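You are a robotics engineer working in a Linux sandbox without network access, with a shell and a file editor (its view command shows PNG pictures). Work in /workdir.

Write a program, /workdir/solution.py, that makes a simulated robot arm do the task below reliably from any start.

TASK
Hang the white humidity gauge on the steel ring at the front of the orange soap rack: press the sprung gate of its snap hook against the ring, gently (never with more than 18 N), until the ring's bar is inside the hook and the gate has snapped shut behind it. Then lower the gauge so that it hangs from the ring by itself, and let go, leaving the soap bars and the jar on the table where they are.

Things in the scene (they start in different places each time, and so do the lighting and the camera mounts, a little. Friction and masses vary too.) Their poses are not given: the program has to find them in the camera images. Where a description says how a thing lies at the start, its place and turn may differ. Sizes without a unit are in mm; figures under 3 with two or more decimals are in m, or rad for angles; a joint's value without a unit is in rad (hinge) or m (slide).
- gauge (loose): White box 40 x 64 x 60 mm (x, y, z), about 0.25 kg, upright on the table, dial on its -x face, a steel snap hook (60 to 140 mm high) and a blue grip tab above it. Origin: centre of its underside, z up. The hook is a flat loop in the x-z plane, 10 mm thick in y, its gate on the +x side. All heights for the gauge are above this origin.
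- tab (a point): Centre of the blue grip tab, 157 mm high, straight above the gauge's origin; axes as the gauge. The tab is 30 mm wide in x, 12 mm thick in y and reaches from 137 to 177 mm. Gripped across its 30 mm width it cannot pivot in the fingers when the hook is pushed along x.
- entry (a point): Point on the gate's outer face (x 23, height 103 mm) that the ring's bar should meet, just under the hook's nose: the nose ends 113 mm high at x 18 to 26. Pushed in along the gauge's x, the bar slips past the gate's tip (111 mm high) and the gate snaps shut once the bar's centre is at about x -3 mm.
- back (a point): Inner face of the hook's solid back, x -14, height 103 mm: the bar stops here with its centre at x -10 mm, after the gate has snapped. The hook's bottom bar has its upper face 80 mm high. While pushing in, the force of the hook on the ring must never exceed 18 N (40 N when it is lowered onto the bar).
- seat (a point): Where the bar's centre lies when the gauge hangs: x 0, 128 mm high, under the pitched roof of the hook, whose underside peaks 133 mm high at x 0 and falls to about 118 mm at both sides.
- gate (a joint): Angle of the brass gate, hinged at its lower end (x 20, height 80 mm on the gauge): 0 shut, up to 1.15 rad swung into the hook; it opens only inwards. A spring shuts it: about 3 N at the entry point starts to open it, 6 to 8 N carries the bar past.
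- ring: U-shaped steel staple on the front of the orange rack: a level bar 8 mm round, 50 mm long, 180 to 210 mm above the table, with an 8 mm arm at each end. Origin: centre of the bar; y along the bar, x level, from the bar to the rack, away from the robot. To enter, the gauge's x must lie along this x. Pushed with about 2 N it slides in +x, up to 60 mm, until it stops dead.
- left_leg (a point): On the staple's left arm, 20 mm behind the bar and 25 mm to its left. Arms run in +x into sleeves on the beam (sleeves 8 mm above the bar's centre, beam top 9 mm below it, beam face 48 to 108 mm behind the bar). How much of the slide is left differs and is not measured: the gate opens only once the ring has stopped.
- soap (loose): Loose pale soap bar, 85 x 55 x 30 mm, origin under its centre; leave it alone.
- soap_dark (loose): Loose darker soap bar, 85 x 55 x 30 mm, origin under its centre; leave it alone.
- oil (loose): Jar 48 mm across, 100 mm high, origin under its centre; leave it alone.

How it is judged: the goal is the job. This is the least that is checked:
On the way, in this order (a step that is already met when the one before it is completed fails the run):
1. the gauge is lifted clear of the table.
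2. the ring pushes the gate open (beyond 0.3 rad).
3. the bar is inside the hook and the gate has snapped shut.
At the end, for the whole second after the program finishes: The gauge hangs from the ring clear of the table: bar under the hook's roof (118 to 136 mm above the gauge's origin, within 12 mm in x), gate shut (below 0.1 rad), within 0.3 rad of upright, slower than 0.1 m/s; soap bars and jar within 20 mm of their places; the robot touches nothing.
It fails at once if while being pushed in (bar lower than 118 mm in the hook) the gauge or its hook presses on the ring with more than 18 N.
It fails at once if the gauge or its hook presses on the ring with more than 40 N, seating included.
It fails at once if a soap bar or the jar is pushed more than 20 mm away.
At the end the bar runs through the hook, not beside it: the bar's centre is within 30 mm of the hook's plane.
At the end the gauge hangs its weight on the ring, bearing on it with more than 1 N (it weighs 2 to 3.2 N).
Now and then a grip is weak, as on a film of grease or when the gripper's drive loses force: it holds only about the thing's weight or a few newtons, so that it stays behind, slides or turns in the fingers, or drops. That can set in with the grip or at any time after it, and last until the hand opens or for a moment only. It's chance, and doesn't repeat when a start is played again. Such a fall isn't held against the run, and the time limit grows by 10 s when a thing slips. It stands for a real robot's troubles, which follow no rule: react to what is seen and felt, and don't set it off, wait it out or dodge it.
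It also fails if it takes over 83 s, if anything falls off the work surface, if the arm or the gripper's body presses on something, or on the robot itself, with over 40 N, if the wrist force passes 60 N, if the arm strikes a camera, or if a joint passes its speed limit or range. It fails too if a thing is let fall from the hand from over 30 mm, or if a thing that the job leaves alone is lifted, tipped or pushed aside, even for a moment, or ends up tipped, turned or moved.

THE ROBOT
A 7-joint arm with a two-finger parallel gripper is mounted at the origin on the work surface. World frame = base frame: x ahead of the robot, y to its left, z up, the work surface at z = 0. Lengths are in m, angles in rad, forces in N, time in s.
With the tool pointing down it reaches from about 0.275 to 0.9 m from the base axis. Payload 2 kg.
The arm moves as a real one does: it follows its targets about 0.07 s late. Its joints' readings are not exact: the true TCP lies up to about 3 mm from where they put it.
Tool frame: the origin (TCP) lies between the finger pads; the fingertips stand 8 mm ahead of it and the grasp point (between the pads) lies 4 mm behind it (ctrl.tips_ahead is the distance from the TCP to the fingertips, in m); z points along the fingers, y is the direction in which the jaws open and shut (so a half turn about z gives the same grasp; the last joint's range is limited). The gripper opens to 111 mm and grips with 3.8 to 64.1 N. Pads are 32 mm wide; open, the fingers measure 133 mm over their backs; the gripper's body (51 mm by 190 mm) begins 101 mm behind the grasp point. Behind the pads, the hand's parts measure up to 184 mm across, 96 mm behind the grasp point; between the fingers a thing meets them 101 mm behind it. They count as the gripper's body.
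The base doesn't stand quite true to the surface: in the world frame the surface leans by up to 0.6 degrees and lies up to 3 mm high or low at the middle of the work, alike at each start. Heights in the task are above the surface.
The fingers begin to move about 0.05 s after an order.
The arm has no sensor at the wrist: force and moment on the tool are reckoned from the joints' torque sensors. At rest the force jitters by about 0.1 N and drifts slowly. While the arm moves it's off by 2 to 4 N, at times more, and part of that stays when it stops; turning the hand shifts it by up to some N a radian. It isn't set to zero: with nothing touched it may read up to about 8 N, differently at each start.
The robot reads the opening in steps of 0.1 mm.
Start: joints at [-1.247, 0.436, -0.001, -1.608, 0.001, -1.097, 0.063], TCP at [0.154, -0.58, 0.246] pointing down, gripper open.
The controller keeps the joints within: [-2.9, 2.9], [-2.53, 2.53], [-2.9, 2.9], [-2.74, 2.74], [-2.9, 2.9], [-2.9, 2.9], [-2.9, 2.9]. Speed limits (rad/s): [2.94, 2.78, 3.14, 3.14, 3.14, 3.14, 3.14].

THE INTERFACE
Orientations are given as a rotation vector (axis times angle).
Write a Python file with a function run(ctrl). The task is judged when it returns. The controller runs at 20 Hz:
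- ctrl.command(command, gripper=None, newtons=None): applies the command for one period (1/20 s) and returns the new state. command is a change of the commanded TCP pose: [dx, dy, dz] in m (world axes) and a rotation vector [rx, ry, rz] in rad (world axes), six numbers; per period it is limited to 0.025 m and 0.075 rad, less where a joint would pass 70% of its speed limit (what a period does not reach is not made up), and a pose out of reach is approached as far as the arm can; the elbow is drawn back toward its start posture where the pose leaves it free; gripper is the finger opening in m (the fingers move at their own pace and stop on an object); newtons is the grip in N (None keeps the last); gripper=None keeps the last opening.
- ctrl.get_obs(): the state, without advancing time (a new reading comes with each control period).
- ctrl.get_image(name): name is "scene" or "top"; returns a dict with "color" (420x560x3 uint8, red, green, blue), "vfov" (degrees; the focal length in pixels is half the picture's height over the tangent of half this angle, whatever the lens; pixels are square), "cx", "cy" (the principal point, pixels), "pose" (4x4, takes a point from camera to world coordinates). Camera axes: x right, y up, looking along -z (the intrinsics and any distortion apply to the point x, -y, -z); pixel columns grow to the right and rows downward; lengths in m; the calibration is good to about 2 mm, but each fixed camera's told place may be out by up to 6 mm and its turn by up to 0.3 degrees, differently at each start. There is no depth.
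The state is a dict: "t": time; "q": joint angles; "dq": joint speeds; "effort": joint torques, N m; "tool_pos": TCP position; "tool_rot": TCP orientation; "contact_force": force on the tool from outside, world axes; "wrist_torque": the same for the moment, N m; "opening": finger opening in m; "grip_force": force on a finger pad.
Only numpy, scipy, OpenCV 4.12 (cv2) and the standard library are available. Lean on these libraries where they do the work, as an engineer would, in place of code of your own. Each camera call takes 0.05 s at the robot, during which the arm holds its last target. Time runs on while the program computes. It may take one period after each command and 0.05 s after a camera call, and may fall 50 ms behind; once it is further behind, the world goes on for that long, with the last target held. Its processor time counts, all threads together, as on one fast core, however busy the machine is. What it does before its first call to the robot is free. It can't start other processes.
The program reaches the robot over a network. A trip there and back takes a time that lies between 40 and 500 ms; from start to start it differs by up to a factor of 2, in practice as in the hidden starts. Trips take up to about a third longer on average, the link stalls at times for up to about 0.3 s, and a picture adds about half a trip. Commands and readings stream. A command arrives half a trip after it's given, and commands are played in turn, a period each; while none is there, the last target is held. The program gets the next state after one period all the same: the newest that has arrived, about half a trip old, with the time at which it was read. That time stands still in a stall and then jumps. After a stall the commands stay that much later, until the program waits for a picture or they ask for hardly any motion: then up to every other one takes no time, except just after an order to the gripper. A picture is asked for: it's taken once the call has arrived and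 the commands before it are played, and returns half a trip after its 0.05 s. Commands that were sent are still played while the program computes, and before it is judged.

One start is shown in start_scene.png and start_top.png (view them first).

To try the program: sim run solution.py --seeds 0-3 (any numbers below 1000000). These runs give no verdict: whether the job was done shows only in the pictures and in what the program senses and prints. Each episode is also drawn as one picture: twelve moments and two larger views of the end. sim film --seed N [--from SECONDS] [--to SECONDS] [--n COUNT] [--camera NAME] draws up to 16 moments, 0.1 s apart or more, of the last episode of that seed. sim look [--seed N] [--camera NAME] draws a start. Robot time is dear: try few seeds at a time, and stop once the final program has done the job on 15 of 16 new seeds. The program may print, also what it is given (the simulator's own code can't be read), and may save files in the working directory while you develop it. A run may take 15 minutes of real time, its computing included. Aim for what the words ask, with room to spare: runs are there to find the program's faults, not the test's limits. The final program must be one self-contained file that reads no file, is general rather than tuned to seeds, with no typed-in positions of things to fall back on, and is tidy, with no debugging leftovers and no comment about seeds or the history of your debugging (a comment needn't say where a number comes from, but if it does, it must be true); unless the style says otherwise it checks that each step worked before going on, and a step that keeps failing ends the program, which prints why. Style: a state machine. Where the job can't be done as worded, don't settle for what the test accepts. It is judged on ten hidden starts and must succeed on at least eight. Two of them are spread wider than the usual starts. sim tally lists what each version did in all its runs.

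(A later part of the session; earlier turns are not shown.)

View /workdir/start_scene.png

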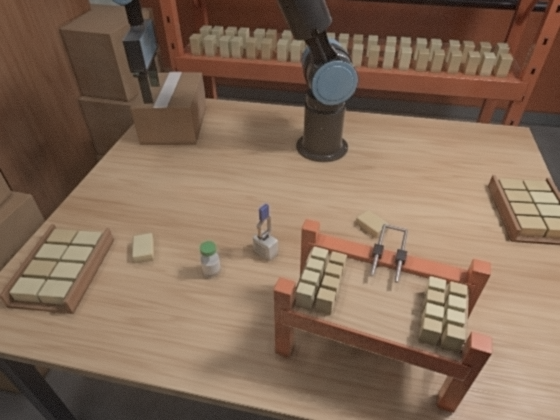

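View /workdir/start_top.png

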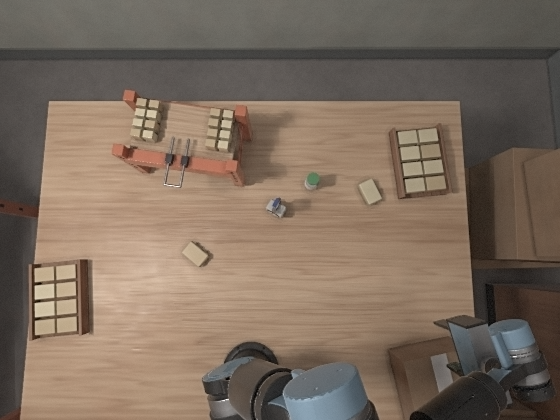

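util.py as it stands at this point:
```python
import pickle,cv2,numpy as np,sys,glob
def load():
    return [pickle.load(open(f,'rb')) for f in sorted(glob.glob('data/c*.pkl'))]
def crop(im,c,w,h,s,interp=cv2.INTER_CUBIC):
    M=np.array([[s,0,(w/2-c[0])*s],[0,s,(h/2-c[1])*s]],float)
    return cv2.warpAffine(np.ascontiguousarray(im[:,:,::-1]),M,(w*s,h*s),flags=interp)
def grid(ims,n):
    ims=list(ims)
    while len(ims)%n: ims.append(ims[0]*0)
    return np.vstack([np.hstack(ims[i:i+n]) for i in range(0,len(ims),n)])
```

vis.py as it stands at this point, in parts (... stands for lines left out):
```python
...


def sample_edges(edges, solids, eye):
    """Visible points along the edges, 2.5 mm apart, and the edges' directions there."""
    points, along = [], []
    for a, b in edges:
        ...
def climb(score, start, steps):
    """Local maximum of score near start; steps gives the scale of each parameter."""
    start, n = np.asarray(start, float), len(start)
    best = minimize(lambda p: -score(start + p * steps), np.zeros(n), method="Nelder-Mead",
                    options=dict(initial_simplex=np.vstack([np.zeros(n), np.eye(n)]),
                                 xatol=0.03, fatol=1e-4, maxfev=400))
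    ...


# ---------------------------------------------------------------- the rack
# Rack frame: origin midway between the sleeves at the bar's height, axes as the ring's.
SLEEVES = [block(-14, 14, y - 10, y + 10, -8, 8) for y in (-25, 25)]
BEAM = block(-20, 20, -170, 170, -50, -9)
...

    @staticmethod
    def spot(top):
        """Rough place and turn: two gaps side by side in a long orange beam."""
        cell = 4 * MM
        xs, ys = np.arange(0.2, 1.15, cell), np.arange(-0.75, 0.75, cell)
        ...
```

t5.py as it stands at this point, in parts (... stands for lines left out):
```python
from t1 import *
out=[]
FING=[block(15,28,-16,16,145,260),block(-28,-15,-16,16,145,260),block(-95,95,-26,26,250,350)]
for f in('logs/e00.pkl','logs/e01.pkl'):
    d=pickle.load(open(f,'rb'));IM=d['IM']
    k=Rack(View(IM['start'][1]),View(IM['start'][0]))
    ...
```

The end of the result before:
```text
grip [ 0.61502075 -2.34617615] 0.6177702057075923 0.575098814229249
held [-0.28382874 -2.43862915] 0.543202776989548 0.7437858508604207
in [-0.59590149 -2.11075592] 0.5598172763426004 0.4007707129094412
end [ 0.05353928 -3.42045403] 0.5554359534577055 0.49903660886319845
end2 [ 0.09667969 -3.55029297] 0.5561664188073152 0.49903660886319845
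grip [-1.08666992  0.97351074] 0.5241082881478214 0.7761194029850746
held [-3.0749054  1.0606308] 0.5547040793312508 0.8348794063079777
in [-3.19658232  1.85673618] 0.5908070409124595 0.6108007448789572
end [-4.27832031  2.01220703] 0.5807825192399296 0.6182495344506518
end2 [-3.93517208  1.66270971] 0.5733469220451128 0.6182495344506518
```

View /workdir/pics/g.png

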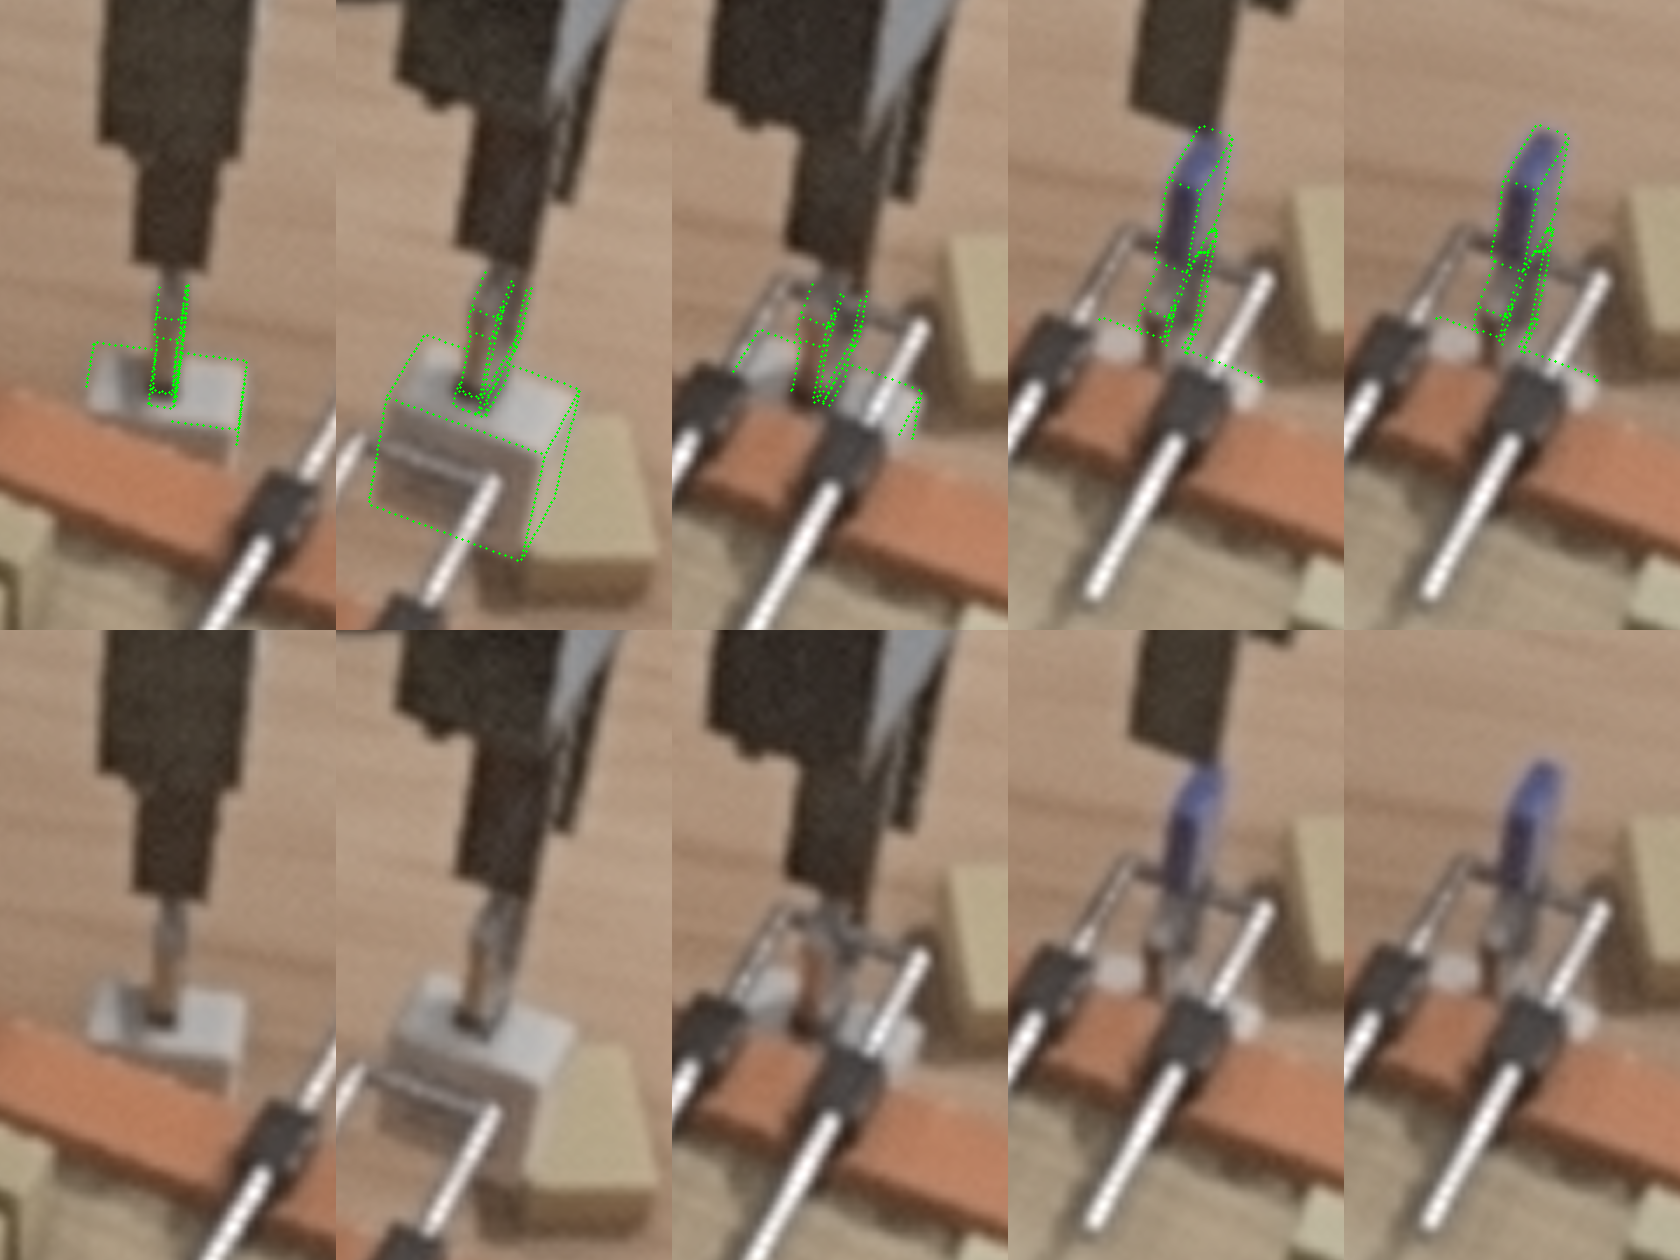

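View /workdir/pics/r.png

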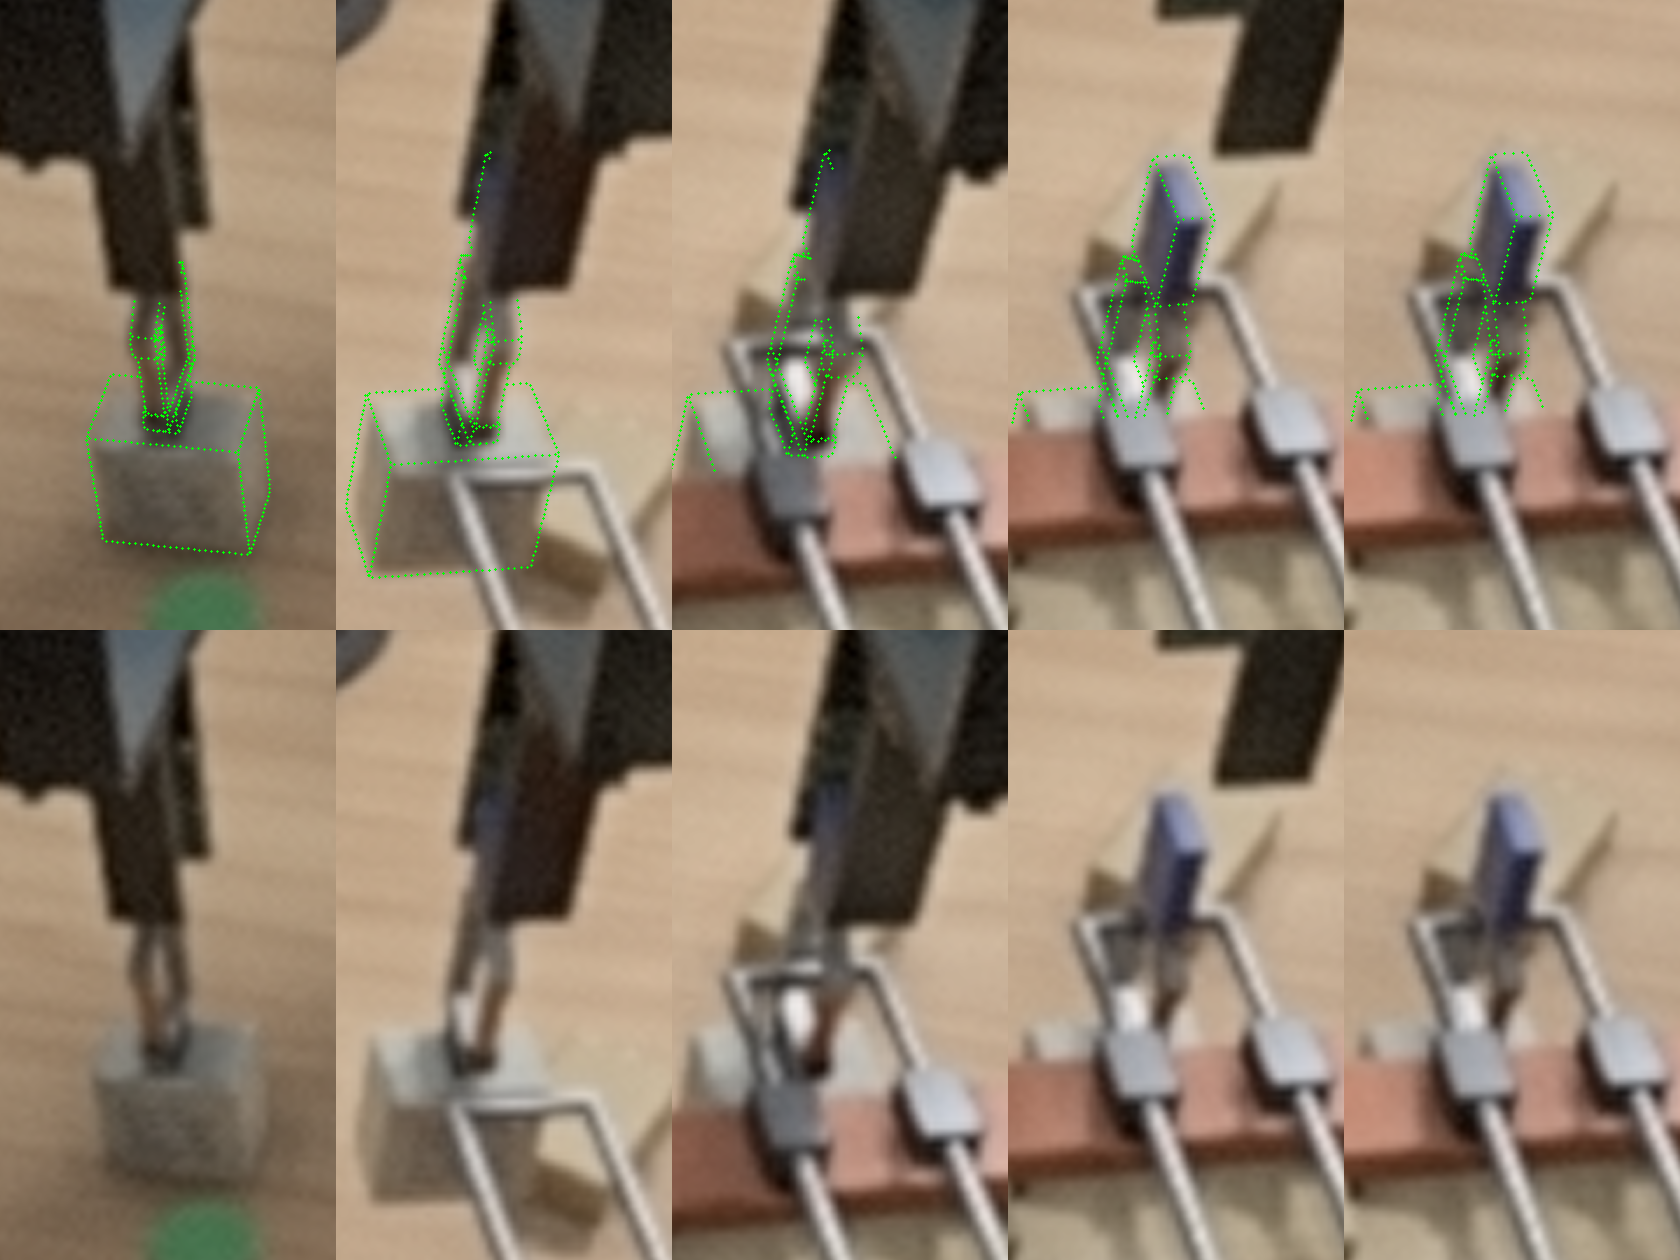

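```bash
cd /workdir; cat > solution.py <<'E'
"""Hang the humidity gauge on the rack's ring by its snap hook.

The rack and the gauge are found by fitting edge models to both cameras' pictures. A small
bundle adjustment takes out the cameras' mounting errors, using the gauge's known height and
the hand itself as references. The push through the gate and the seating go by force.
"""
import cv2
import numpy as np
from scipy.optimize import least_squares, minimize
from scipy.spatial import ConvexHull
from scipy.spatial.transform import Rotation

cv2.setNumThreads(1)

MM = 1e-3
UP = np.array([0.0, 0.0, 1.0])
PERIOD = 0.05
NO_SHIFT = np.zeros((1, 2))

# Heights above the gauge's origin.
GRIP_HEIGHT = 0.153
ENTRY_HEIGHT = 0.103
SEAT_HEIGHT = 0.128

# Distances in front of the centre of the rack's sleeves.
BAR_STOP = 0.068  # the bar, pushed fully in
LANE = 0.185      # here the hook passes the bar even when that is fully out

TRAVEL_HEIGHT = 0.29  # of the TCP: the fingers pass over the rack's posts
TAB_WIDTH, TAB_THICKNESS = 0.030, 0.012
GRIP_FORCE = 55.0
PUSH_LIMIT = 11.0     # N; leaves room below 18 N for the motion still under way
MAX_SLIDE = 0.004     # a gauge that has slid further in the fingers is gripped afresh


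# ------------------------------------------------------------------ geometry

def yawed(yaw):
    c, s = np.cos(yaw), np.sin(yaw)
    return np.array([[c, -s, 0], [s, c, 0], [0, 0, 1.0]])


def with_height(point, z):
    return np.array([point[0], point[1], z])


class Prism:
    """A convex x-z outline extruded from y0 to y1, all given in mm."""

    def __init__(self, outline, y0, y1):
        a, b = (np.array([(x, y, z) for x, z in outline]) * MM for y in (y0, y1))
        self.edges = [*zip(a, np.roll(a, -1, 0)), *zip(b, np.roll(b, -1, 0)), *zip(a, b)]
        self.planes = np.unique(ConvexHull(np.vstack([a, b])).equations.round(9), axis=0)

    def hides(self, points, eye):
        """Which points lie inside the prism or behind it, seen from the eye."""
        outside = points @ self.planes[:, :3].T + self.planes[:, 3] + 0.1 * MM
        rate = (eye - points) @ self.planes[:, :3].T + 1e-12
        crossing = -outside / rate
        enter = np.where(rate < 0, crossing, 0).max(1).clip(0)
        leave = np.where(rate > 0, crossing, 1).min(1)
        return enter < leave


def block(x0, x1, y0, y1, z0, z1):
    return Prism([(x0, z0), (x1, z0), (x1, z1), (x0, z1)], y0, y1)


def sample_edges(edges, solids, eye):
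    """Visible points along the edges, 2.5 mm apart, and the edges' directions there."""
    points, along = [], []
    for a, b in edges:
        length = np.linalg.norm(b - a)
        n = max(1, int(length / (2.5 * MM)))
        points.append(a + np.outer((np.arange(n) + 0.5) / n, b - a))
        along.append(np.tile((b - a) / length, (n, 1)))
    points, along = np.vstack(points), np.vstack(along)
    seen = ~np.any([s.hides(points, eye) for s in solids], 0)
    return points[seen], along[seen]


def placed(model, origin, turn):
    points, along = model
    return points @ turn.T + origin, along @ turn.T


# ------------------------------------------------------------------ pictures

class View:
    """One picture with its camera model, colour maps and colour gradients."""

    def __init__(self, shot):
        rgb = shot["color"]
        self.turn, self.eye = shot["pose"][:3, :3], shot["pose"][:3, 3]
        self.focal = rgb.shape[0] / 2 / np.tan(np.radians(shot["vfov"]) / 2)
        self.centre = np.array([shot["cx"], shot["cy"]])
        r, g, b = cv2.split(np.log(rgb.astype(np.float32) + 12))
        self.light, self.red, self.cool = (r + 2 * g + b) / 4, r - g, b - r
        self.cool -= np.median(self.cool[140:280, 140:420])  # zero on the table's wood
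        colour = cv2.merge([self.light, 2 * (r - g), 2 * (b - g)])
        self.slope = [cv2.Scharr(colour, -1, *axis, scale=1 / 32) for axis in ((1, 0), (0, 1))]

    def project(self, points, error=None):
        """Pixels of world points; error is a correction of the camera's place and turn."""
        c = (points - self.eye) @ self.turn
        if error is not None:
            c = c + error[:3] + np.cross(error[3:], c)
        return self.centre + self.focal * c[..., :2] / c[..., 2:] * (-1, 1)

    def at_height(self, pixel, z):
        u, v = (pixel - self.centre) / self.focal
        ray = self.turn @ (u, -v, -1)
        return self.eye + ray * (z - self.eye[2]) / ray[2]

    def sample(self, image, points, shifts=NO_SHIFT):
        """Values of a map of this picture at world points: one row for each pixel shift."""
        pixels = self.project(points) + shifts[:, None]
        return cv2.remap(image, pixels.astype(np.float32), None, cv2.INTER_CUBIC)

    def edge_score(self, points, along, shifts=NO_SHIFT):
        """Mean contrast across a model's edges, from 0 to 1, for each pixel shift."""
        tangent = self.project(points + along * MM) - self.project(points)
        length = np.linalg.norm(tangent, axis=1)
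        tangent = (tangent / length[:, None]).astype(np.float32)
        du, dv = (self.sample(s, points, shifts) for s in self.slope)
        across = np.linalg.norm(du * tangent[:, 1:] - dv * tangent[:, :1], axis=2)
        lengthwise = np.linalg.norm(du * tangent[:, :1] + dv * tangent[:, 1:], axis=2)
        return (across / (0.12 + across + lengthwise)) @ length / length.sum()


def pixel_window(radius):
    return np.mgrid[-radius:radius + 1, -radius:radius + 1].reshape(2, -1).T.astype(float)


def climb(score, start, steps):
    """Local maximum of score near start, and its value; steps scales the parameters."""
    n = len(start)
    simplex = np.vstack([np.zeros(n), np.eye(n)])
    best = minimize(lambda p: -score(start + p * steps), np.zeros(n), method="Nelder-Mead",
                    options=dict(initial_simplex=simplex, xatol=0.03, fatol=1e-4, maxfev=400))
    return start + best.x * steps, -best.fun


def best_shift(score, shifts):
    """The sub-pixel shift that scores best among and around the given ones, and its score."""
    return climb(lambda s: score(s[None])[0], shifts[score(shifts).argmax()], 0.5)


# ------------------------------------------------------------------ the rack
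# Rack frame: origin midway between the sleeves at the bar's height, axes as the ring's.

SLEEVES = [block(-14, 14, y - 10, y + 10, -8, 8) for y in (-25, 25)]
BEAM = block(-20, 20, -170, 170, -50, -9)
ARM_LENGTH = 150
RACK_BULK = ([block(-23, 230, -205, 205, -60, -6)]
             + [block(30, 200, y - 52, y + 52, -30, 28) for y in (-122, 122)]
             + [block(x - 22, x + 22, y - 26, y + 26, -220, 34) for x in (0, 205) for y in (-185, 185)])


class Rack:
    """The rack as the cameras see it; reach is how far the bar stands before the sleeves."""

    def __init__(self, top, scene):
        self.origin, self.yaw = self.spot(top)
        self.reach = 0.1
        self.align_from_above(top)
        self.fit_reach(top)
        self.find_height(top, scene)
        self.refine(top, scene)
        self.fit_reach(top)
        self.refine(top, scene)
        self.pixels = top.project(self.origin), scene.project(self.origin) + (self.skew, 0)

    @staticmethod
    def spot(top):
        """Rough place and turn: two gaps side by side in a long orange beam."""
        cell = 4 * MM
        plane = np.moveaxis(np.mgrid[0.2:1.15:cell, -0.75:0.75:cell, 0.195:0.196:1], 0, -1)[:, :, 0]
        red = cv2.remap(top.red, top.project(plane).astype(np.float32), None, cv2.INTER_LINEAR)
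        red = np.clip(red - np.median(red[red > 0.1]), -0.15, 0.25)
        x, y = np.mgrid[-45:46, -45:46] * cell
        found = []
        for yaw in np.arange(-1.2, 1.21, 0.06):
            u = np.abs(x * np.cos(yaw) + y * np.sin(yaw))
            v = np.abs(y * np.cos(yaw) - x * np.sin(yaw))
            sleeve = (u < 0.014) & (np.abs(v - 0.025) < 0.01)
            beam = (u < 0.02) & (v < 0.17) & ~sleeve
            beside = (np.abs(u - 0.044) < 0.012) & (v < 0.14)
            kernel = 2 * beam / beam.sum() - sleeve / sleeve.sum() - beside / beside.sum()
            match = cv2.filter2D(red, -1, kernel.astype(np.float32))
            found.append((match.max(), plane[np.unravel_index(match.argmax(), match.shape)], yaw))
        return max(found, key=lambda f: f[0])[1:]

    def to_rack(self, points):
        return (points - self.origin) @ yawed(self.yaw)

    def hides(self, points, eye):
        return np.any([s.hides(self.to_rack(points), self.to_rack(eye)) for s in RACK_BULK], 0)

    def model(self, view, reach):
        """Edges of the sleeves, the beam and the staple, in the rack's frame."""
        eye, r = self.to_rack(view.eye), reach / MM
        edges = [e for s in SLEEVES for e in s.edges]
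        edges += [np.array([(x, -90, -9), (x, 90, -9)]) * MM for x in (-20, 20)]
        rods = [((-r, y, 0), (ARM_LENGTH - r, y, 0)) for y in (-25, 25)] + [((-r, -25, 0), (-r, 25, 0))]
        for a, b in np.array(rods) * MM:
            side = np.cross(b - a, eye - a)
            side *= 3.5 * MM / np.linalg.norm(side)
            edges += [(a + side, b + side), (a - side, b - side)]
        return sample_edges(edges, SLEEVES + [BEAM], eye)

    def outline(self, view, reach):
        return placed(self.model(view, reach), self.origin, yawed(self.yaw))

    def align_from_above(self, top):
        model, shifts = self.model(top, self.reach), pixel_window(3)
        tries = [(top.edge_score(*placed(model, self.origin, yawed(a)), shifts), a)
                 for a in self.yaw + np.arange(-3, 4) * 0.02]
        scores, self.yaw = max(tries, key=lambda t: t[0].max())
        self.origin = top.at_height(top.project(self.origin) + shifts[scores.argmax()], self.origin[2])

    def fit_reach(self, top):
        self.reach = max(np.arange(0.062, 0.135, 1.5 * MM),
                         key=lambda r: top.edge_score(*self.outline(top, r))[0])

    def find_height(self, top, scene):
        """Triangulate; skew is the sideways disagreement of the cameras, in pixels."""
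        shifts = pixel_window(12)
        lids = np.array([(x, y, 8) for x in (-8, 0, 8) for y in (-25, 25)]) * MM
        scores = (scene.edge_score(*self.outline(scene, self.reach), shifts)
                  - 0.2 * scene.sample(scene.red, lids @ yawed(self.yaw).T + self.origin, shifts).mean(1))
        above, aside = top.project(self.origin), scene.project(self.origin) + shifts[scores.argmax()]
        self.origin = min((top.at_height(above, z) for z in np.arange(0.15, 0.24, MM)),
                          key=lambda p: abs(scene.project(p)[1] - aside[1]))
        self.skew = aside[0] - scene.project(self.origin)[0]

    def refine(self, top, scene):
        above, aside = self.model(top, self.reach), self.model(scene, self.reach)

        def score(p):
            pose = p[:3], yawed(p[3])
            return (top.edge_score(*placed(above, *pose))[0]
                    + scene.edge_score(*placed(aside, *pose), np.array([[p[4], 0]]))[0]) / 2

        p, self.score = climb(score, np.r_[self.origin, self.yaw, self.skew], [MM, MM, MM, 0.01, 0.5])
        self.origin, self.yaw, self.skew = p[:3], p[3], p[4]


def find_jar(top):
    """Place of the jar, from its green lid; None if it is not seen."""
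    lid = cv2.GaussianBlur(top.red + top.cool.clip(0.6) - 0.6, (0, 0), 2.5)
    lid[top.light < np.log(50)] = 0
    lowest, _, pixel, _ = cv2.minMaxLoc(lid)
    return top.at_height(np.array(pixel, float), 0.1) if lowest < -0.18 else None


# ------------------------------------------------------------------ the gauge

GAUGE = [block(-20, 20, -32, 32, 0, 60),                              # case
         block(-15, 15, -6, 6, 137, 177),                             # tab
         block(-12, 12, -5, 5, 60, 72), block(-22, 24, -5, 5, 72, 80),  # neck, bottom bar
         block(-22, -14, -5, 5, 72, 122),                             # back
         block(17, 23, -4, 4, 80, 112), block(18, 26, -5, 5, 113, 124),  # gate, nose
         Prism([(0, 133), (20, 118), (26, 124), (0, 142)], -5, 5),    # roof
         Prism([(0, 133), (0, 142), (-22, 124), (-16, 118)], -5, 5)]
CASE_CORE = np.mgrid[-15:16:10, -26:27:13, 6:57:10].reshape(3, -1).T * MM
TAB_CORE = np.mgrid[-12:13:6, -3:4:6, 141:176:6].reshape(3, -1).T * MM
GAUGE_MIDDLE = 0.08 * UP
# The hand while it holds the tab, in the gauge's frame.
FINGERS = [block(15, 26, -16, 16, 145, 260), block(-26, -15, -16, 16, 145, 260)]
HAND = FINGERS + [block(-95, 95, -26, 26, 250, 350)]


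class GaugeMatcher:
    """Scores poses of the gauge in one view, by the parts that show at a guessed pose."""

    def __init__(self, view, rack, origin, turn, hand=()):
        self.view = view
        eye = (view.eye - origin) @ turn

        def in_sight(points):
            hidden = [part.hides(points, eye) for part in hand]
            return ~np.any(hidden + [rack.hides(points @ turn.T + origin, view.eye)], 0)

        points, along = sample_edges([e for s in GAUGE for e in s.edges], GAUGE, eye)
        seen = in_sight(points)
        self.model, self.share = (points[seen], along[seen]), seen.mean()
        self.cores = [(core[in_sight(core)], full) for core, full in ((CASE_CORE, 0.3), (TAB_CORE, 0.7))]

    def score(self, origin, turn, shifts=NO_SHIFT):
        """Edge contrast, plus a bonus where the case and the tab look cooler than wood."""
        if self.share < 0.05:
            return np.zeros(len(shifts))
        tint = [self.view.sample(self.view.cool, core @ turn.T + origin, shifts).clip(0, full) / full
                for core, full in self.cores if len(core)]
        bonus = 0.25 * np.hstack(tint).mean(1) if tint else 0
        return self.view.edge_score(*placed(self.model, origin, turn), shifts) + bonus


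class Sighting:
    """The upright gauge, fitted in both views with its origin at a given height."""

    def __init__(self, top, scene, rack, origin, yaw):
        height = origin[2]
        for _ in range(2):
            turn = yawed(yaw)
            above, aside = (GaugeMatcher(v, rack, origin, turn) for v in (top, scene))
            shift, _ = best_shift(lambda s: aside.score(origin, turn, s), pixel_window(7))

            def scores(p):
                pose = with_height(p, height), yawed(p[2])
                return above.score(*pose)[0], aside.score(*pose, p[None, 3:])[0]

            p, _ = climb(lambda p: np.dot(scores(p), (1, aside.share)), np.r_[origin[:2], yaw, shift],
                         [1.5 * MM, 1.5 * MM, 0.05, 0.5, 0.5])
            origin, yaw = with_height(p, height), p[2]
        self.origin, self.yaw, self.share = origin, yaw, aside.share
        self.top_score, self.scene_score = scores(p)
        middle = origin + GAUGE_MIDDLE
        self.pixels = top.project(middle), scene.project(middle) + p[3:]


def find_gauge(top, scene, rack, height, yaw_guess, plausible):
    """Best sighting of the upright gauge at a place that plausible() accepts, or None.

    Its outline is nearly the same after a half turn; the turn nearer to yaw_guess is taken.
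    """
    tab_height = height + 0.165
    blue = cv2.GaussianBlur(top.cool, (0, 0), 2) - 1.5 * cv2.blur(top.cool.clip(0), (41, 41))
    peaks = np.argwhere((blue == cv2.dilate(blue, np.ones((15, 15)))) & (blue > 0.1))
    pixels = [p[::-1].astype(float) for p in sorted(peaks, key=lambda p: -blue[tuple(p)])]
    shifts, found = pixel_window(3), []
    for pixel in [p for p in pixels if plausible(top.at_height(p, tab_height))][:3]:
        origin = with_height(top.at_height(pixel, tab_height), height)
        for yaw in yaw_guess + np.arange(-1.5, 1.51, 0.15):
            scores = GaugeMatcher(top, rack, origin, yawed(yaw)).score(origin, yawed(yaw), shifts)
            tab = top.at_height(pixel + shifts[scores.argmax()], tab_height)
            found.append((scores.max(), with_height(tab, height), yaw))
    if not found:
        return None
    return Sighting(top, scene, rack, *max(found, key=lambda f: f[0])[1:])


class HeldSighting:
    """The gauge and the fingertips in the scene view; slide is how far it sank between them."""

    def __init__(self, scene, rack, origin, turn):
        self.middle, self.turn = origin + GAUGE_MIDDLE, turn
        points, along = sample_edges(FINGERS[0].edges, HAND, (scene.eye - origin) @ turn)
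        tip = points[:, 2] < 0.17
        finger = placed((points[tip], along[tip]), origin, turn)
        hand_shift, self.hand_score = best_shift(lambda s: scene.edge_score(*finger, s), pixel_window(6))
        matcher = GaugeMatcher(scene, rack, origin, turn, HAND)
        shift, self.score = best_shift(lambda s: matcher.score(origin, turn, s), pixel_window(9) + (0, 4))
        self.pixel = scene.project(self.middle) + shift
        per_metre = (scene.project(self.middle + MM * turn.T[1:]) - scene.project(self.middle)).T / MM
        self.slide = -np.linalg.solve(per_metre, shift - hand_shift)[1]


def adjust(top, scene, rack, sightings, held=None):
    """Bundle adjustment of the cameras' mounting errors.

    Returns the rack's origin and the place of the last sighting, as the arm must aim at them.
    With a held sighting, the gauge's offset in the hand is taken off the rack's origin.
    """
    camera_spread = np.tile([3 * MM] * 3 + [np.radians(0.15)] * 3, (2, 1))
    pixel_noise = 0.25

    def unpack(p):
        return p[:12].reshape(2, 6), p[12:15], p[15:18], p[18:].reshape(-1, 3)

    def misfit(p):
        errors, origin, in_hand, places = unpack(p)
        terms = [(errors / camera_spread).ravel(), places[:, 2] / (2 * MM),
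                 (in_hand - places[-1, 2] * UP) / (1.5 * MM, 5 * MM, 1.5 * MM)]
        for i, view in enumerate((top, scene)):
            terms.append((view.project(origin, errors[i]) - rack.pixels[i]) / pixel_noise)
            for place, seen in zip(places, sightings):
                weight = (1, min(1, 2 * seen.share))[i] / pixel_noise
                terms.append((view.project(place + GAUGE_MIDDLE, errors[i]) - seen.pixels[i]) * weight)
        if held:
            middle = held.middle + held.turn @ in_hand
            terms.append((scene.project(middle, errors[1]) - held.pixel) / pixel_noise)
        return np.concatenate(terms)

    start = np.concatenate([np.zeros(12), rack.origin, np.zeros(3)] + [s.origin for s in sightings])
    _, origin, in_hand, places = unpack(least_squares(misfit, start, x_scale=MM).x)
    return (origin - held.turn @ in_hand if held else origin), places[-1]


# ------------------------------------------------------------------ the arm

HAND_IN_GAUGE = np.array([[0, -1, 0], [-1, 0, 0], [0, 0, -1.0]])  # down, jaws along x


class Arm:
    """Keeps the commanded pose and moves it smoothly or by feel."""

    def __init__(self, ctrl):
        self.ctrl, self.state = ctrl, ctrl.get_obs()
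        self.pos, self.rot = self.measured, Rotation.from_rotvec(self.state["tool_rot"])

    @property
    def measured(self):
        return np.array(self.state["tool_pos"])

    @property
    def force(self):
        return np.array(self.state["contact_force"])

    def step(self, pos=None, rot=None, **gripper):
        pos, rot = self.pos if pos is None else pos, self.rot if rot is None else rot
        change = np.r_[pos - self.pos, (rot * self.rot.inv()).as_rotvec()]
        self.state = self.ctrl.command(change, **gripper)
        self.pos, self.rot = pos, rot

    def wait(self, seconds):
        for _ in range(round(seconds / PERIOD)):
            self.step()

    def move(self, goal, yaw=None, speed=0.3):
        """Straight move; yaw is the direction of the jaws' axis at its end."""
        start, rot = self.pos, self.rot
        turn = np.zeros(3)
        if yaw is not None:
            turn = (Rotation.from_matrix(yawed(yaw) @ HAND_IN_GAUGE) * rot.inv()).as_rotvec()
        distance, angle = np.linalg.norm(goal - start), np.linalg.norm(turn)
        seconds = max(1.5 * distance / speed, 1.5 * angle / 1.0, np.sqrt(6 * distance / 0.9))
        for s in np.linspace(0, 1, int(seconds / PERIOD) + 2)[1:]:
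            s = s * s * (3 - 2 * s)
            self.step(start + s * (goal - start), Rotation.from_rotvec(s * turn) * rot)

    def settle(self):
        """Wait until the readings show the arm at rest on its target; False if they don't."""
        steady = 0
        for _ in range(40):
            self.step()
            near = np.linalg.norm(self.measured - self.pos) < 4 * MM
            steady = steady + 1 if near and np.abs(self.state["dq"]).max() < 0.02 else 0
            if steady == 3:
                return True
        self.pos = self.measured
        return False

    def creep(self, goal, speed, max_lead):
        """Move towards goal, yielding after each period so that the caller can stop.

        speed is a function. The target never gets more than max_lead ahead of the last reading,
        which bounds the force against an obstacle however late the readings are.
        """
        sag = self.pos - self.measured
        waited = 0
        while waited < 30:
            remaining = np.linalg.norm(goal - self.pos)
            if remaining < 0.01 * MM:
                return
            direction = (goal - self.pos) / remaining
            lead = (self.pos - self.measured - sag) @ direction
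            advance = max(0, min(speed() * PERIOD, max_lead - lead, remaining))
            waited = waited + 1 if advance < 0.02 * MM else 0
            self.step(self.pos + direction * advance)
            yield

    def set_jaws(self, opening):
        """Drive the fingers and wait until they are at that opening or press on something."""
        self.step(gripper=opening, newtons=GRIP_FORCE)
        for _ in range(40):
            self.step()
            if opening > 0 and abs(self.state["opening"] - opening) < MM:
                break
            if opening == 0 and self.state["grip_force"] > 0.9 * GRIP_FORCE:
                break
        self.wait(0.1)

    def grips(self, width):
        """Whether something of that width sits square and firm between the pads."""
        return abs(self.state["opening"] - width) < 1.5 * MM and self.state["grip_force"] > 0.6 * GRIP_FORCE

    def is_empty(self):
        return self.state["opening"] < 0.006

    def look(self, camera):
        return View(self.ctrl.get_image(camera))

    def gauge_pose(self):
        """Origin and axes of the gauge if it sits in the fingers as it was gripped."""
        turn = Rotation.from_rotvec(self.state["tool_rot"]).as_matrix() @ HAND_IN_GAUGE.T
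        return self.measured - GRIP_HEIGHT * turn[:, 2], turn


# ------------------------------------------------------------------ the job

class Job:
    """The state machine. Each state is a method that returns the next state, or None when done."""

    MAX_VISITS = {"find_rack": 3, "survey": 8, "grasp": 4, "pull_clear": 2, "push": 4, "seat": 3}

    def __init__(self, ctrl):
        self.arm = Arm(ctrl)
        self.parking = with_height(self.arm.pos, TRAVEL_HEIGHT)
        self.trouble = None
        self.sightings = []
        self.gauge_yaw = 0.0   # at the start the gate faces away from the robot
        self.height_trim = 0.0
        self.holding = False
        self.met_ring = False

    def run(self):
        state, visits = self.find_rack, {}
        while state:
            name = state.__name__
            visits[name] = visits.get(name, 0) + 1
            if visits[name] > self.MAX_VISITS.get(name, np.inf):
                print(f"Giving up at '{name}': {self.trouble}.")
                if self.holding:
                    self.set_down()
                return
            state = state()
        print("The gauge hangs on the ring.")

    def retry(self, state, trouble):
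        self.trouble = trouble
        print(f"{self.arm.state['t']:.1f} s: {trouble}; next: {state.__name__}.")
        return state

    # ---- helpers

    def before_sleeves(self, distance, z):
        return with_height(self.sleeves - distance * self.inward, z)

    def entry_level(self):
        return self.sleeves[2] - ENTRY_HEIGHT + GRIP_HEIGHT + self.height_trim

    def bar_in_hook(self):
        """Expected x of the stopped bar in the gauge's frame."""
        return (self.sleeves - self.arm.measured) @ self.inward - BAR_STOP

    def in_lane(self, point):
        """The point, drawn back from the rack as far as the lane if it is nearer."""
        return point - self.inward * max(0, (point - self.sleeves) @ self.inward + LANE)

    def carry_level(self, *waypoints):
        """TCP height that takes the gauge over the soap bars, and over the jar if it is near."""
        path = np.vstack([np.linspace(a, b, 30) for a, b in zip(waypoints, waypoints[1:])])
        clear = self.jar is not None and np.linalg.norm((path - self.jar)[:, :2], axis=1).min() > 0.085
        return GRIP_HEIGHT + (0.07 if clear else 0.14)

    def route_to_ring(self):
        return self.arm.pos, self.in_lane(self.arm.pos), self.before_sleeves(LANE, 0)

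    def reach_for_tab(self, place, yaw, width, gap):
        """Come down over the tab and close on it; False if the grip isn't as expected."""
        self.arm.step(gripper=width + 2 * gap)
        self.arm.move(with_height(self.arm.pos, TRAVEL_HEIGHT))
        self.arm.move(with_height(place, TRAVEL_HEIGHT), yaw, speed=0.4)
        self.arm.move(with_height(place, GRIP_HEIGHT), speed=0.18)
        if not self.arm.settle():
            return False
        self.arm.set_jaws(0)
        return self.arm.grips(width)

    def check_hold(self):
        """A sighting of the gauge if it sits properly in the fingers, else the state to go to."""
        self.arm.settle()
        scene = self.arm.look("scene")
        self.arm.step()
        if self.arm.is_empty():
            return None, self.retry(self.let_go, "the gauge slipped out of the fingers")
        if not self.arm.grips(TAB_WIDTH):
            return None, self.retry(self.set_down, "the grip has gone slack")
        held = HeldSighting(scene, self.rack, *self.arm.gauge_pose())
        if held.score < 0.4 or held.slide > MAX_SLIDE:
            return None, self.retry(self.set_down, "the gauge has shifted in the fingers")
        return held, None

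    def lower_until_borne(self, lowest, speed):
        """Lower the gauge until something takes its weight; False if nothing does."""
        free = self.arm.force
        for _ in self.arm.creep(with_height(self.arm.pos, lowest), lambda: speed, 3 * MM):
            if (self.arm.force - free)[2] > 3.2:
                self.arm.move(with_height(self.arm.pos, self.arm.measured[2] - 0.5 * MM))
                return True
        return False

    # ---- states

    def find_rack(self):
        self.top, self.scene = self.arm.look("top"), self.arm.look("scene")
        self.rack = Rack(self.top, self.scene)
        if self.rack.score < 0.36 or not 0.155 < self.rack.origin[2] < 0.235:
            return self.retry(self.find_rack, "the ring can't be made out")
        self.inward = yawed(self.rack.yaw)[:, 0]
        self.sleeves = self.rack.origin
        self.jar = find_jar(self.top)
        return self.survey

    def survey(self):
        """With the arm out of the picture: does the gauge hang, or where does it stand?"""
        top, scene, rack = self.arm.look("top"), self.arm.look("scene"), self.rack

        def at_ring(point):
            x, y, _ = rack.to_rack(point)
            return -0.15 < x < -0.05 and abs(y) < 0.035

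        def in_reach(point):
            return 0.25 < np.hypot(*point[:2]) < 0.9

        standing = find_gauge(top, scene, rack, 0.0, self.gauge_yaw, in_reach)
        if standing and standing.top_score < 0.5:
            standing = None
        if self.met_ring:
            hanging = find_gauge(top, scene, rack, rack.origin[2] - SEAT_HEIGHT, rack.yaw, at_ring)
            if hanging and hanging.scene_score > max(0.42, standing.scene_score if standing else 0):
                return None
            rack.fit_reach(top)
        if not standing:
            return self.retry(self.survey, "the gauge is seen neither upright on the table nor on the ring")
        self.sightings.append(standing)
        self.sleeves, self.place = adjust(self.top, self.scene, rack, self.sightings)
        self.gauge_yaw = standing.yaw
        x, y, _ = rack.to_rack(standing.origin)
        self.gap_to_bar = -rack.reach - x
        under_ring = abs(y) < 0.06 and self.gap_to_bar < 0.06
        if len(self.sightings) == 1:
            self.free_spot = self.in_lane(self.place) if under_ring else self.place
        return self.pull_clear if under_ring else self.grasp

    def pull_clear(self):
        """The ring is in a finger's way: take the tab by its flat sides and move the gauge out."""
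        place = self.place - self.inward * np.clip(0.03 - self.gap_to_bar, 0, 0.02)
        if not self.reach_for_tab(place, self.gauge_yaw + np.pi / 2, TAB_THICKNESS, 0.012):
            return self.retry(self.let_go, "the tab under the ring was missed")
        self.holding = True
        self.arm.move(self.arm.pos + 2 * MM * UP - self.inward * max(0, 0.05 - self.gap_to_bar), speed=0.06)
        return self.set_down

    def grasp(self):
        if not self.reach_for_tab(self.place, self.gauge_yaw, TAB_WIDTH, 0.017):
            return self.retry(self.let_go, "the fingers did not close firmly on the tab")
        self.holding = True
        return self.lift

    def lift(self):
        self.arm.move(with_height(self.arm.pos, self.carry_level(*self.route_to_ring())), speed=0.12)
        return self.check_hold()[1] or self.carry

    def carry(self):
        _, corner, end = self.route_to_ring()
        self.arm.move(corner, speed=0.2)
        self.gauge_yaw = self.rack.yaw
        self.arm.move(with_height(end, corner[2]), self.gauge_yaw, speed=0.2)
        self.arm.move(with_height(end, self.entry_level()), speed=0.12)
        return self.align

    def align(self):
        """Sight the held gauge next to the ring and bring its entry point in line with the bar."""
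        held, recovery = self.check_hold()
        if recovery:
            return recovery
        self.sleeves, _ = adjust(self.top, self.scene, self.rack, self.sightings, held)
        self.arm.move(self.before_sleeves(LANE, self.entry_level()), speed=0.05)
        self.arm.settle()
        sag = self.arm.pos[2] - self.arm.measured[2]
        self.level = self.entry_level() + sag
        return self.push

    def push(self):
        """Slide the ring to its stop, then press on until the gate's resistance snaps away."""
        arm, self.met_ring = self.arm, True
        readings = []
        for _ in arm.creep(self.before_sleeves(LANE - 0.015, self.level), lambda: 0.025, 9 * MM):
            readings.append(arm.force)
        free = np.median(readings, axis=0)
        load = peak = 0.0

        def speed():
            if (self.sleeves - arm.pos) @ self.inward - BAR_STOP > 0.038:
                return 0.025
            return np.clip((PUSH_LIMIT + 2 - load) * MM, 1.5 * MM, 0.008)

        for _ in arm.creep(self.before_sleeves(BAR_STOP - 0.022, self.level), speed, 6.5 * MM):
            felt = arm.force - free
            load = np.hypot(felt @ self.inward, felt[2])
            if self.bar_in_hook() < 0.022:
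                peak = max(peak, load)
            if peak > 4 and load < 0.4 * peak and self.bar_in_hook() < 0.01:
                self.seat_place = arm.measured - 0.007 * self.inward
                return self.seat
            if arm.is_empty():
                return self.retry(self.let_go, "the gauge slipped out of the fingers at the ring")
            if not arm.grips(TAB_WIDTH):
                return self.retry(self.withdraw, "the grip gave way at the ring")
            if load > PUSH_LIMIT:
                break
        depth = self.bar_in_hook()
        if load > PUSH_LIMIT and depth < -0.004:  # the bar has reached the hook's back
            self.seat_place = arm.measured - 0.014 * self.inward
            return self.seat
        if load <= PUSH_LIMIT:
            return self.retry(self.withdraw, "the gate wasn't felt to snap")
        self.height_trim += 0.004 if depth > 0.018 else -0.004
        return self.retry(self.withdraw, "the bar met the hook's nose" if depth > 0.018 else "the gate jammed")

    def withdraw(self):
        """Back away to the lane. If the ring holds the gauge back, the bar is in the hook."""
        arm = self.arm
        arm.move(arm.pos - 0.006 * self.inward, speed=0.05)
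        arm.wait(0.3)
        free = None
        for _ in arm.creep(self.before_sleeves(LANE, arm.pos[2]), lambda: 0.02, 4.5 * MM):
            if arm.is_empty():
                return self.retry(self.let_go, "the gauge slipped out of the fingers at the ring")
            if free is None and self.bar_in_hook() > 0.045:
                free = arm.force
            if free is not None and (arm.force - free) @ self.inward > 4:
                self.seat_place = arm.measured + 0.015 * self.inward
                return self.seat
        return self.align

    def seat(self):
        """Centre the bar under the roof and lower the gauge onto it."""
        arm = self.arm
        free = arm.force
        for _ in arm.creep(with_height(self.seat_place, self.level - 0.014), lambda: 0.012, 3.5 * MM):
            if (arm.force - free)[2] > 4 and arm.pos[2] < self.level - 0.004:
                return self.let_go
        arm.wait(0.2)
        if self.lower_until_borne(self.level - 0.036, 0.0045) or arm.is_empty():
            return self.let_go
        arm.move(with_height(arm.pos, self.level), speed=0.03)
        return self.retry(self.withdraw, "the ring didn't take the gauge's weight")

    def set_down(self):
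        """Stand the gauge on a spot known to be free, so that it can be gripped afresh."""
        arm = self.arm
        near_start = np.linalg.norm((arm.pos - self.place)[:2]) < 0.003
        if not near_start:
            route = arm.pos, self.in_lane(arm.pos), self.in_lane(self.free_spot), self.free_spot
            level = self.carry_level(*route)
            for point in route:
                arm.move(with_height(point, level), speed=0.18)
        if not arm.is_empty():
            arm.move(with_height(arm.pos, GRIP_HEIGHT + 0.036), speed=0.1)
            arm.settle()
            self.lower_until_borne(GRIP_HEIGHT - 0.003, 0.012)
        self.height_trim = 0.0
        return self.let_go()

    def let_go(self):
        """Open the fingers, rise clear and move out of the cameras' way."""
        self.arm.set_jaws(self.arm.state["opening"] + 0.02 if self.arm.state["opening"] > 0.006 else 0.05)
        self.holding = False
        self.arm.move(with_height(self.arm.pos, max(TRAVEL_HEIGHT, self.arm.pos[2] + 0.06)), speed=0.15)
        self.arm.move(self.parking, 0.0, speed=0.45)
        return self.survey


def run(ctrl):
    Job(ctrl).run()
E
cat > wrap.py <<'E'

# ---- dev logging
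import pickle,os,sys,time
FAULT=None
class Spy:
    def __init__(s,c): s.c=c; s.L=[]; s.IM=[]; s.job=None; s.ph=''; s.n=0; s.fault=None; s.weak=False; s.cur=None
    def get_obs(s): return s.c.get_obs()
    def get_image(s,n):
        im=s.c.get_image(n); s.IM.append((s.ph,n,im,s.c.get_obs())); return im
    def command(s,c,**k):
        s.n+=1
        if FAULT: k=FAULT(s,k)
        o=s.c.command(c,**k); s.L.append((s.ph,s.job.arm.pos+c[:3],o)); return o
def run(ctrl):
    spy=Spy(ctrl); job=spy.job=Job(spy); EV=[]
    def hook(name):
        f=getattr(job,name)
        def g():
            spy.ph=name; spy.n=0; EV.append((name,round(job.arm.state['t'],1)))
            if name=='seat': print('  seat from bar_x %.1f'%(job.bar_in_hook()*1e3))
            if name=='let_go' and EV[-2][0]=='seat': print('  entry height was %.1f'%(128-(job.entry_level()-job.arm.measured[2])*1e3))
            return f()
        g.__name__=name; setattr(job,name,g)
    for n in 'find_rack survey pull_clear grasp lift carry align push withdraw seat set_down let_go'.split(): hook(n)
    global HeldSighting,find_gauge
    H,FG=HeldSighting,find_gauge
    def HeldSighting(*a):
        h=H(*a); print('  held %.2f hand %.2f slide %.1f'%(h.score,h.hand_score,h.slide*1e3)); return h
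    def find_gauge(*a):
        h=FG(*a); print('  gauge h=%.3f'%a[3],h and (h.origin.round(3).tolist(),'yaw %.2f top %.2f scene %.2f share %.2f'%(h.yaw,h.top_score,h.scene_score,h.share))); return h
    try: job.run()
    finally:
        name=f"/workdir/logs/r{int(time.time())%100000}_{int(job.rack.origin[0]*1e3)}_{int(job.rack.origin[1]*1e3)}.pkl"
        print(' ',name[9:],'rack',job.sleeves.round(4),'yaw %.2f score %.2f'%(job.rack.yaw,job.rack.score),'jar',job.jar is not None and job.jar.round(2)); print(' ',' '.join(f'{a}@{b}' for a,b in EV))
        pickle.dump(dict(L=spy.L,IM=spy.IM,X=job.inward,at0=job.sleeves-BAR_STOP*job.inward,k=(job.rack.origin,job.rack.yaw,job.rack.reach)),open(name,'wb'))
E
cat > t6.py <<'E'
from util import *
from solution import *
D=load()
for d in D:
    top,sc=View(d['top']),View(d['scene']);k=Rack(top,sc)
    s=find_gauge(top,sc,k,0.,0.,lambda p:.25<np.hypot(*p[:2])<.9)
    a,b=adjust(top,sc,k,[s]);print(k.origin.round(4),a.round(4),b.round(4),round(k.score,2),round(s.top_score,2),find_jar(top))
for f in('logs/e00.pkl','logs/e01.pkl'):
    d=pickle.load(open(f,'rb'));IM=d['IM']
    top,s0=View(IM['start'][1]),View(IM['start'][0]);k=Rack(top,s0);s=find_gauge(top,s0,k,0.,0.,lambda p:.25<np.hypot(*p[:2])<.9)
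    for n in('grip','held','in'):
        sc=View(IM[n][0]);o=IM[n][2];R=Rotation.from_rotvec(o['tool_rot']).as_matrix()@HAND_IN_GAUGE.T
        h=HeldSighting(sc,k,o['tool_pos']-R[:,2]*.153,R);print(n,h.score,h.hand_score,h.slide,adjust(top,s0,k,[s],h)[0],R.diagonal().round(2))
E
OMP_NUM_THREADS=1 python3 t6.py
```

```text
[0.6672 0.2069 0.1787] [0.6689 0.2023 0.1858] [ 0.498  -0.2927 -0.0008] 0.46 0.63 [ 0.63169993 -0.22398189  0.1       ]
[0.6805 0.0842 0.193 ] [0.6786 0.0859 0.1823] [ 0.5059 -0.0032  0.0011] 0.46 0.69 [ 0.68063521 -0.26360756  0.1       ]
[0.5654 0.0074 0.2051] [0.5626 0.0078 0.205 ] [ 5.031e-01 -2.700e-01  1.000e-04] 0.55 0.68 [ 0.70983438 -0.30314199  0.1       ]
[0.6978 0.0725 0.2016] [0.6977 0.0725 0.2034] [ 4.912e-01 -6.820e-02 -2.000e-04] 0.53 0.69 [ 0.71293479 -0.27758221  0.1       ]
[0.6886 0.168  0.1937] [0.6902 0.1675 0.1939] [ 0.5794 -0.2017  0.    ] 0.49 0.64 [ 0.65529111 -0.27314323  0.1       ]
[0.6245 0.1164 0.212 ] [0.6243 0.1175 0.2092] [ 4.862e-01 -2.400e-03  3.000e-04] 0.46 0.67 [ 0.6513049  -0.26213445  0.1       ]
[0.6714 0.1005 0.188 ] [0.6716 0.0995 0.1929] [ 0.4628 -0.454  -0.0005] 0.45 0.56 None
[0.6819 0.1898 0.2019] [0.6801 0.192  0.1978] [ 0.4758 -0.2378  0.0005] 0.48 0.72 [ 0.65417312 -0.23589678  0.1       ]
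[0.6626 0.2001 0.1822] [0.6627 0.1992 0.1875] [ 0.4172 -0.162  -0.0006] 0.49 0.66 [ 0.70448236 -0.24182709  0.1       ]
[0.6012 0.0647 0.2026] [0.5984 0.0643 0.1987] [ 5.363e-01 -3.087e-01  4.000e-04] 0.49 0.67 [ 0.68213528 -0.20293123  0.1       ]
[0.6722 0.0924 0.2035] [0.6739 0.0968 0.2064] [ 5.163e-01 -1.979e-01 -2.000e-04] 0.44 0.68 [ 0.70306377 -0.17876744  0.1       ]
[0.5393 0.2084 0.1952] [0.5403 0.2056 0.1966] [ 4.664e-01 -8.650e-02 -2.000e-04] 0.49 0.7 [ 0.67113668 -0.22780349  0.1       ]
grip 0.6268809777684625 0.6543148216328938 0.008721586886367372 [0.6776566  0.08496424 0.18130049] [1. 1. 1.]
held 0.5437449938264356 0.6124843159098 0.00577457446045464 [0.67749228 0.08729772 0.18137491] [0.97 0.97 1.  ]
in 0.558058288395118 0.6047364019649308 0.008998451378293673 [0.67619266 0.08766757 0.18157749] [0.97 0.97 1.  ]
grip 0.5234763777629503 0.6270745199909162 0.0035173748750184385 [0.67142239 0.20266428 0.18612352] [1. 1. 1.]
held 0.5541416604706408 0.6145362297823898 0.0028795811686783243 [0.67001137 0.2070395  0.1856795 ] [0.95 0.95 1.  ]
in 0.590137087435142 0.5640058324961609 0.007006148601248332 [0.66845212 0.20667996 0.18635931] [0.95 0.95 1.  ]
```

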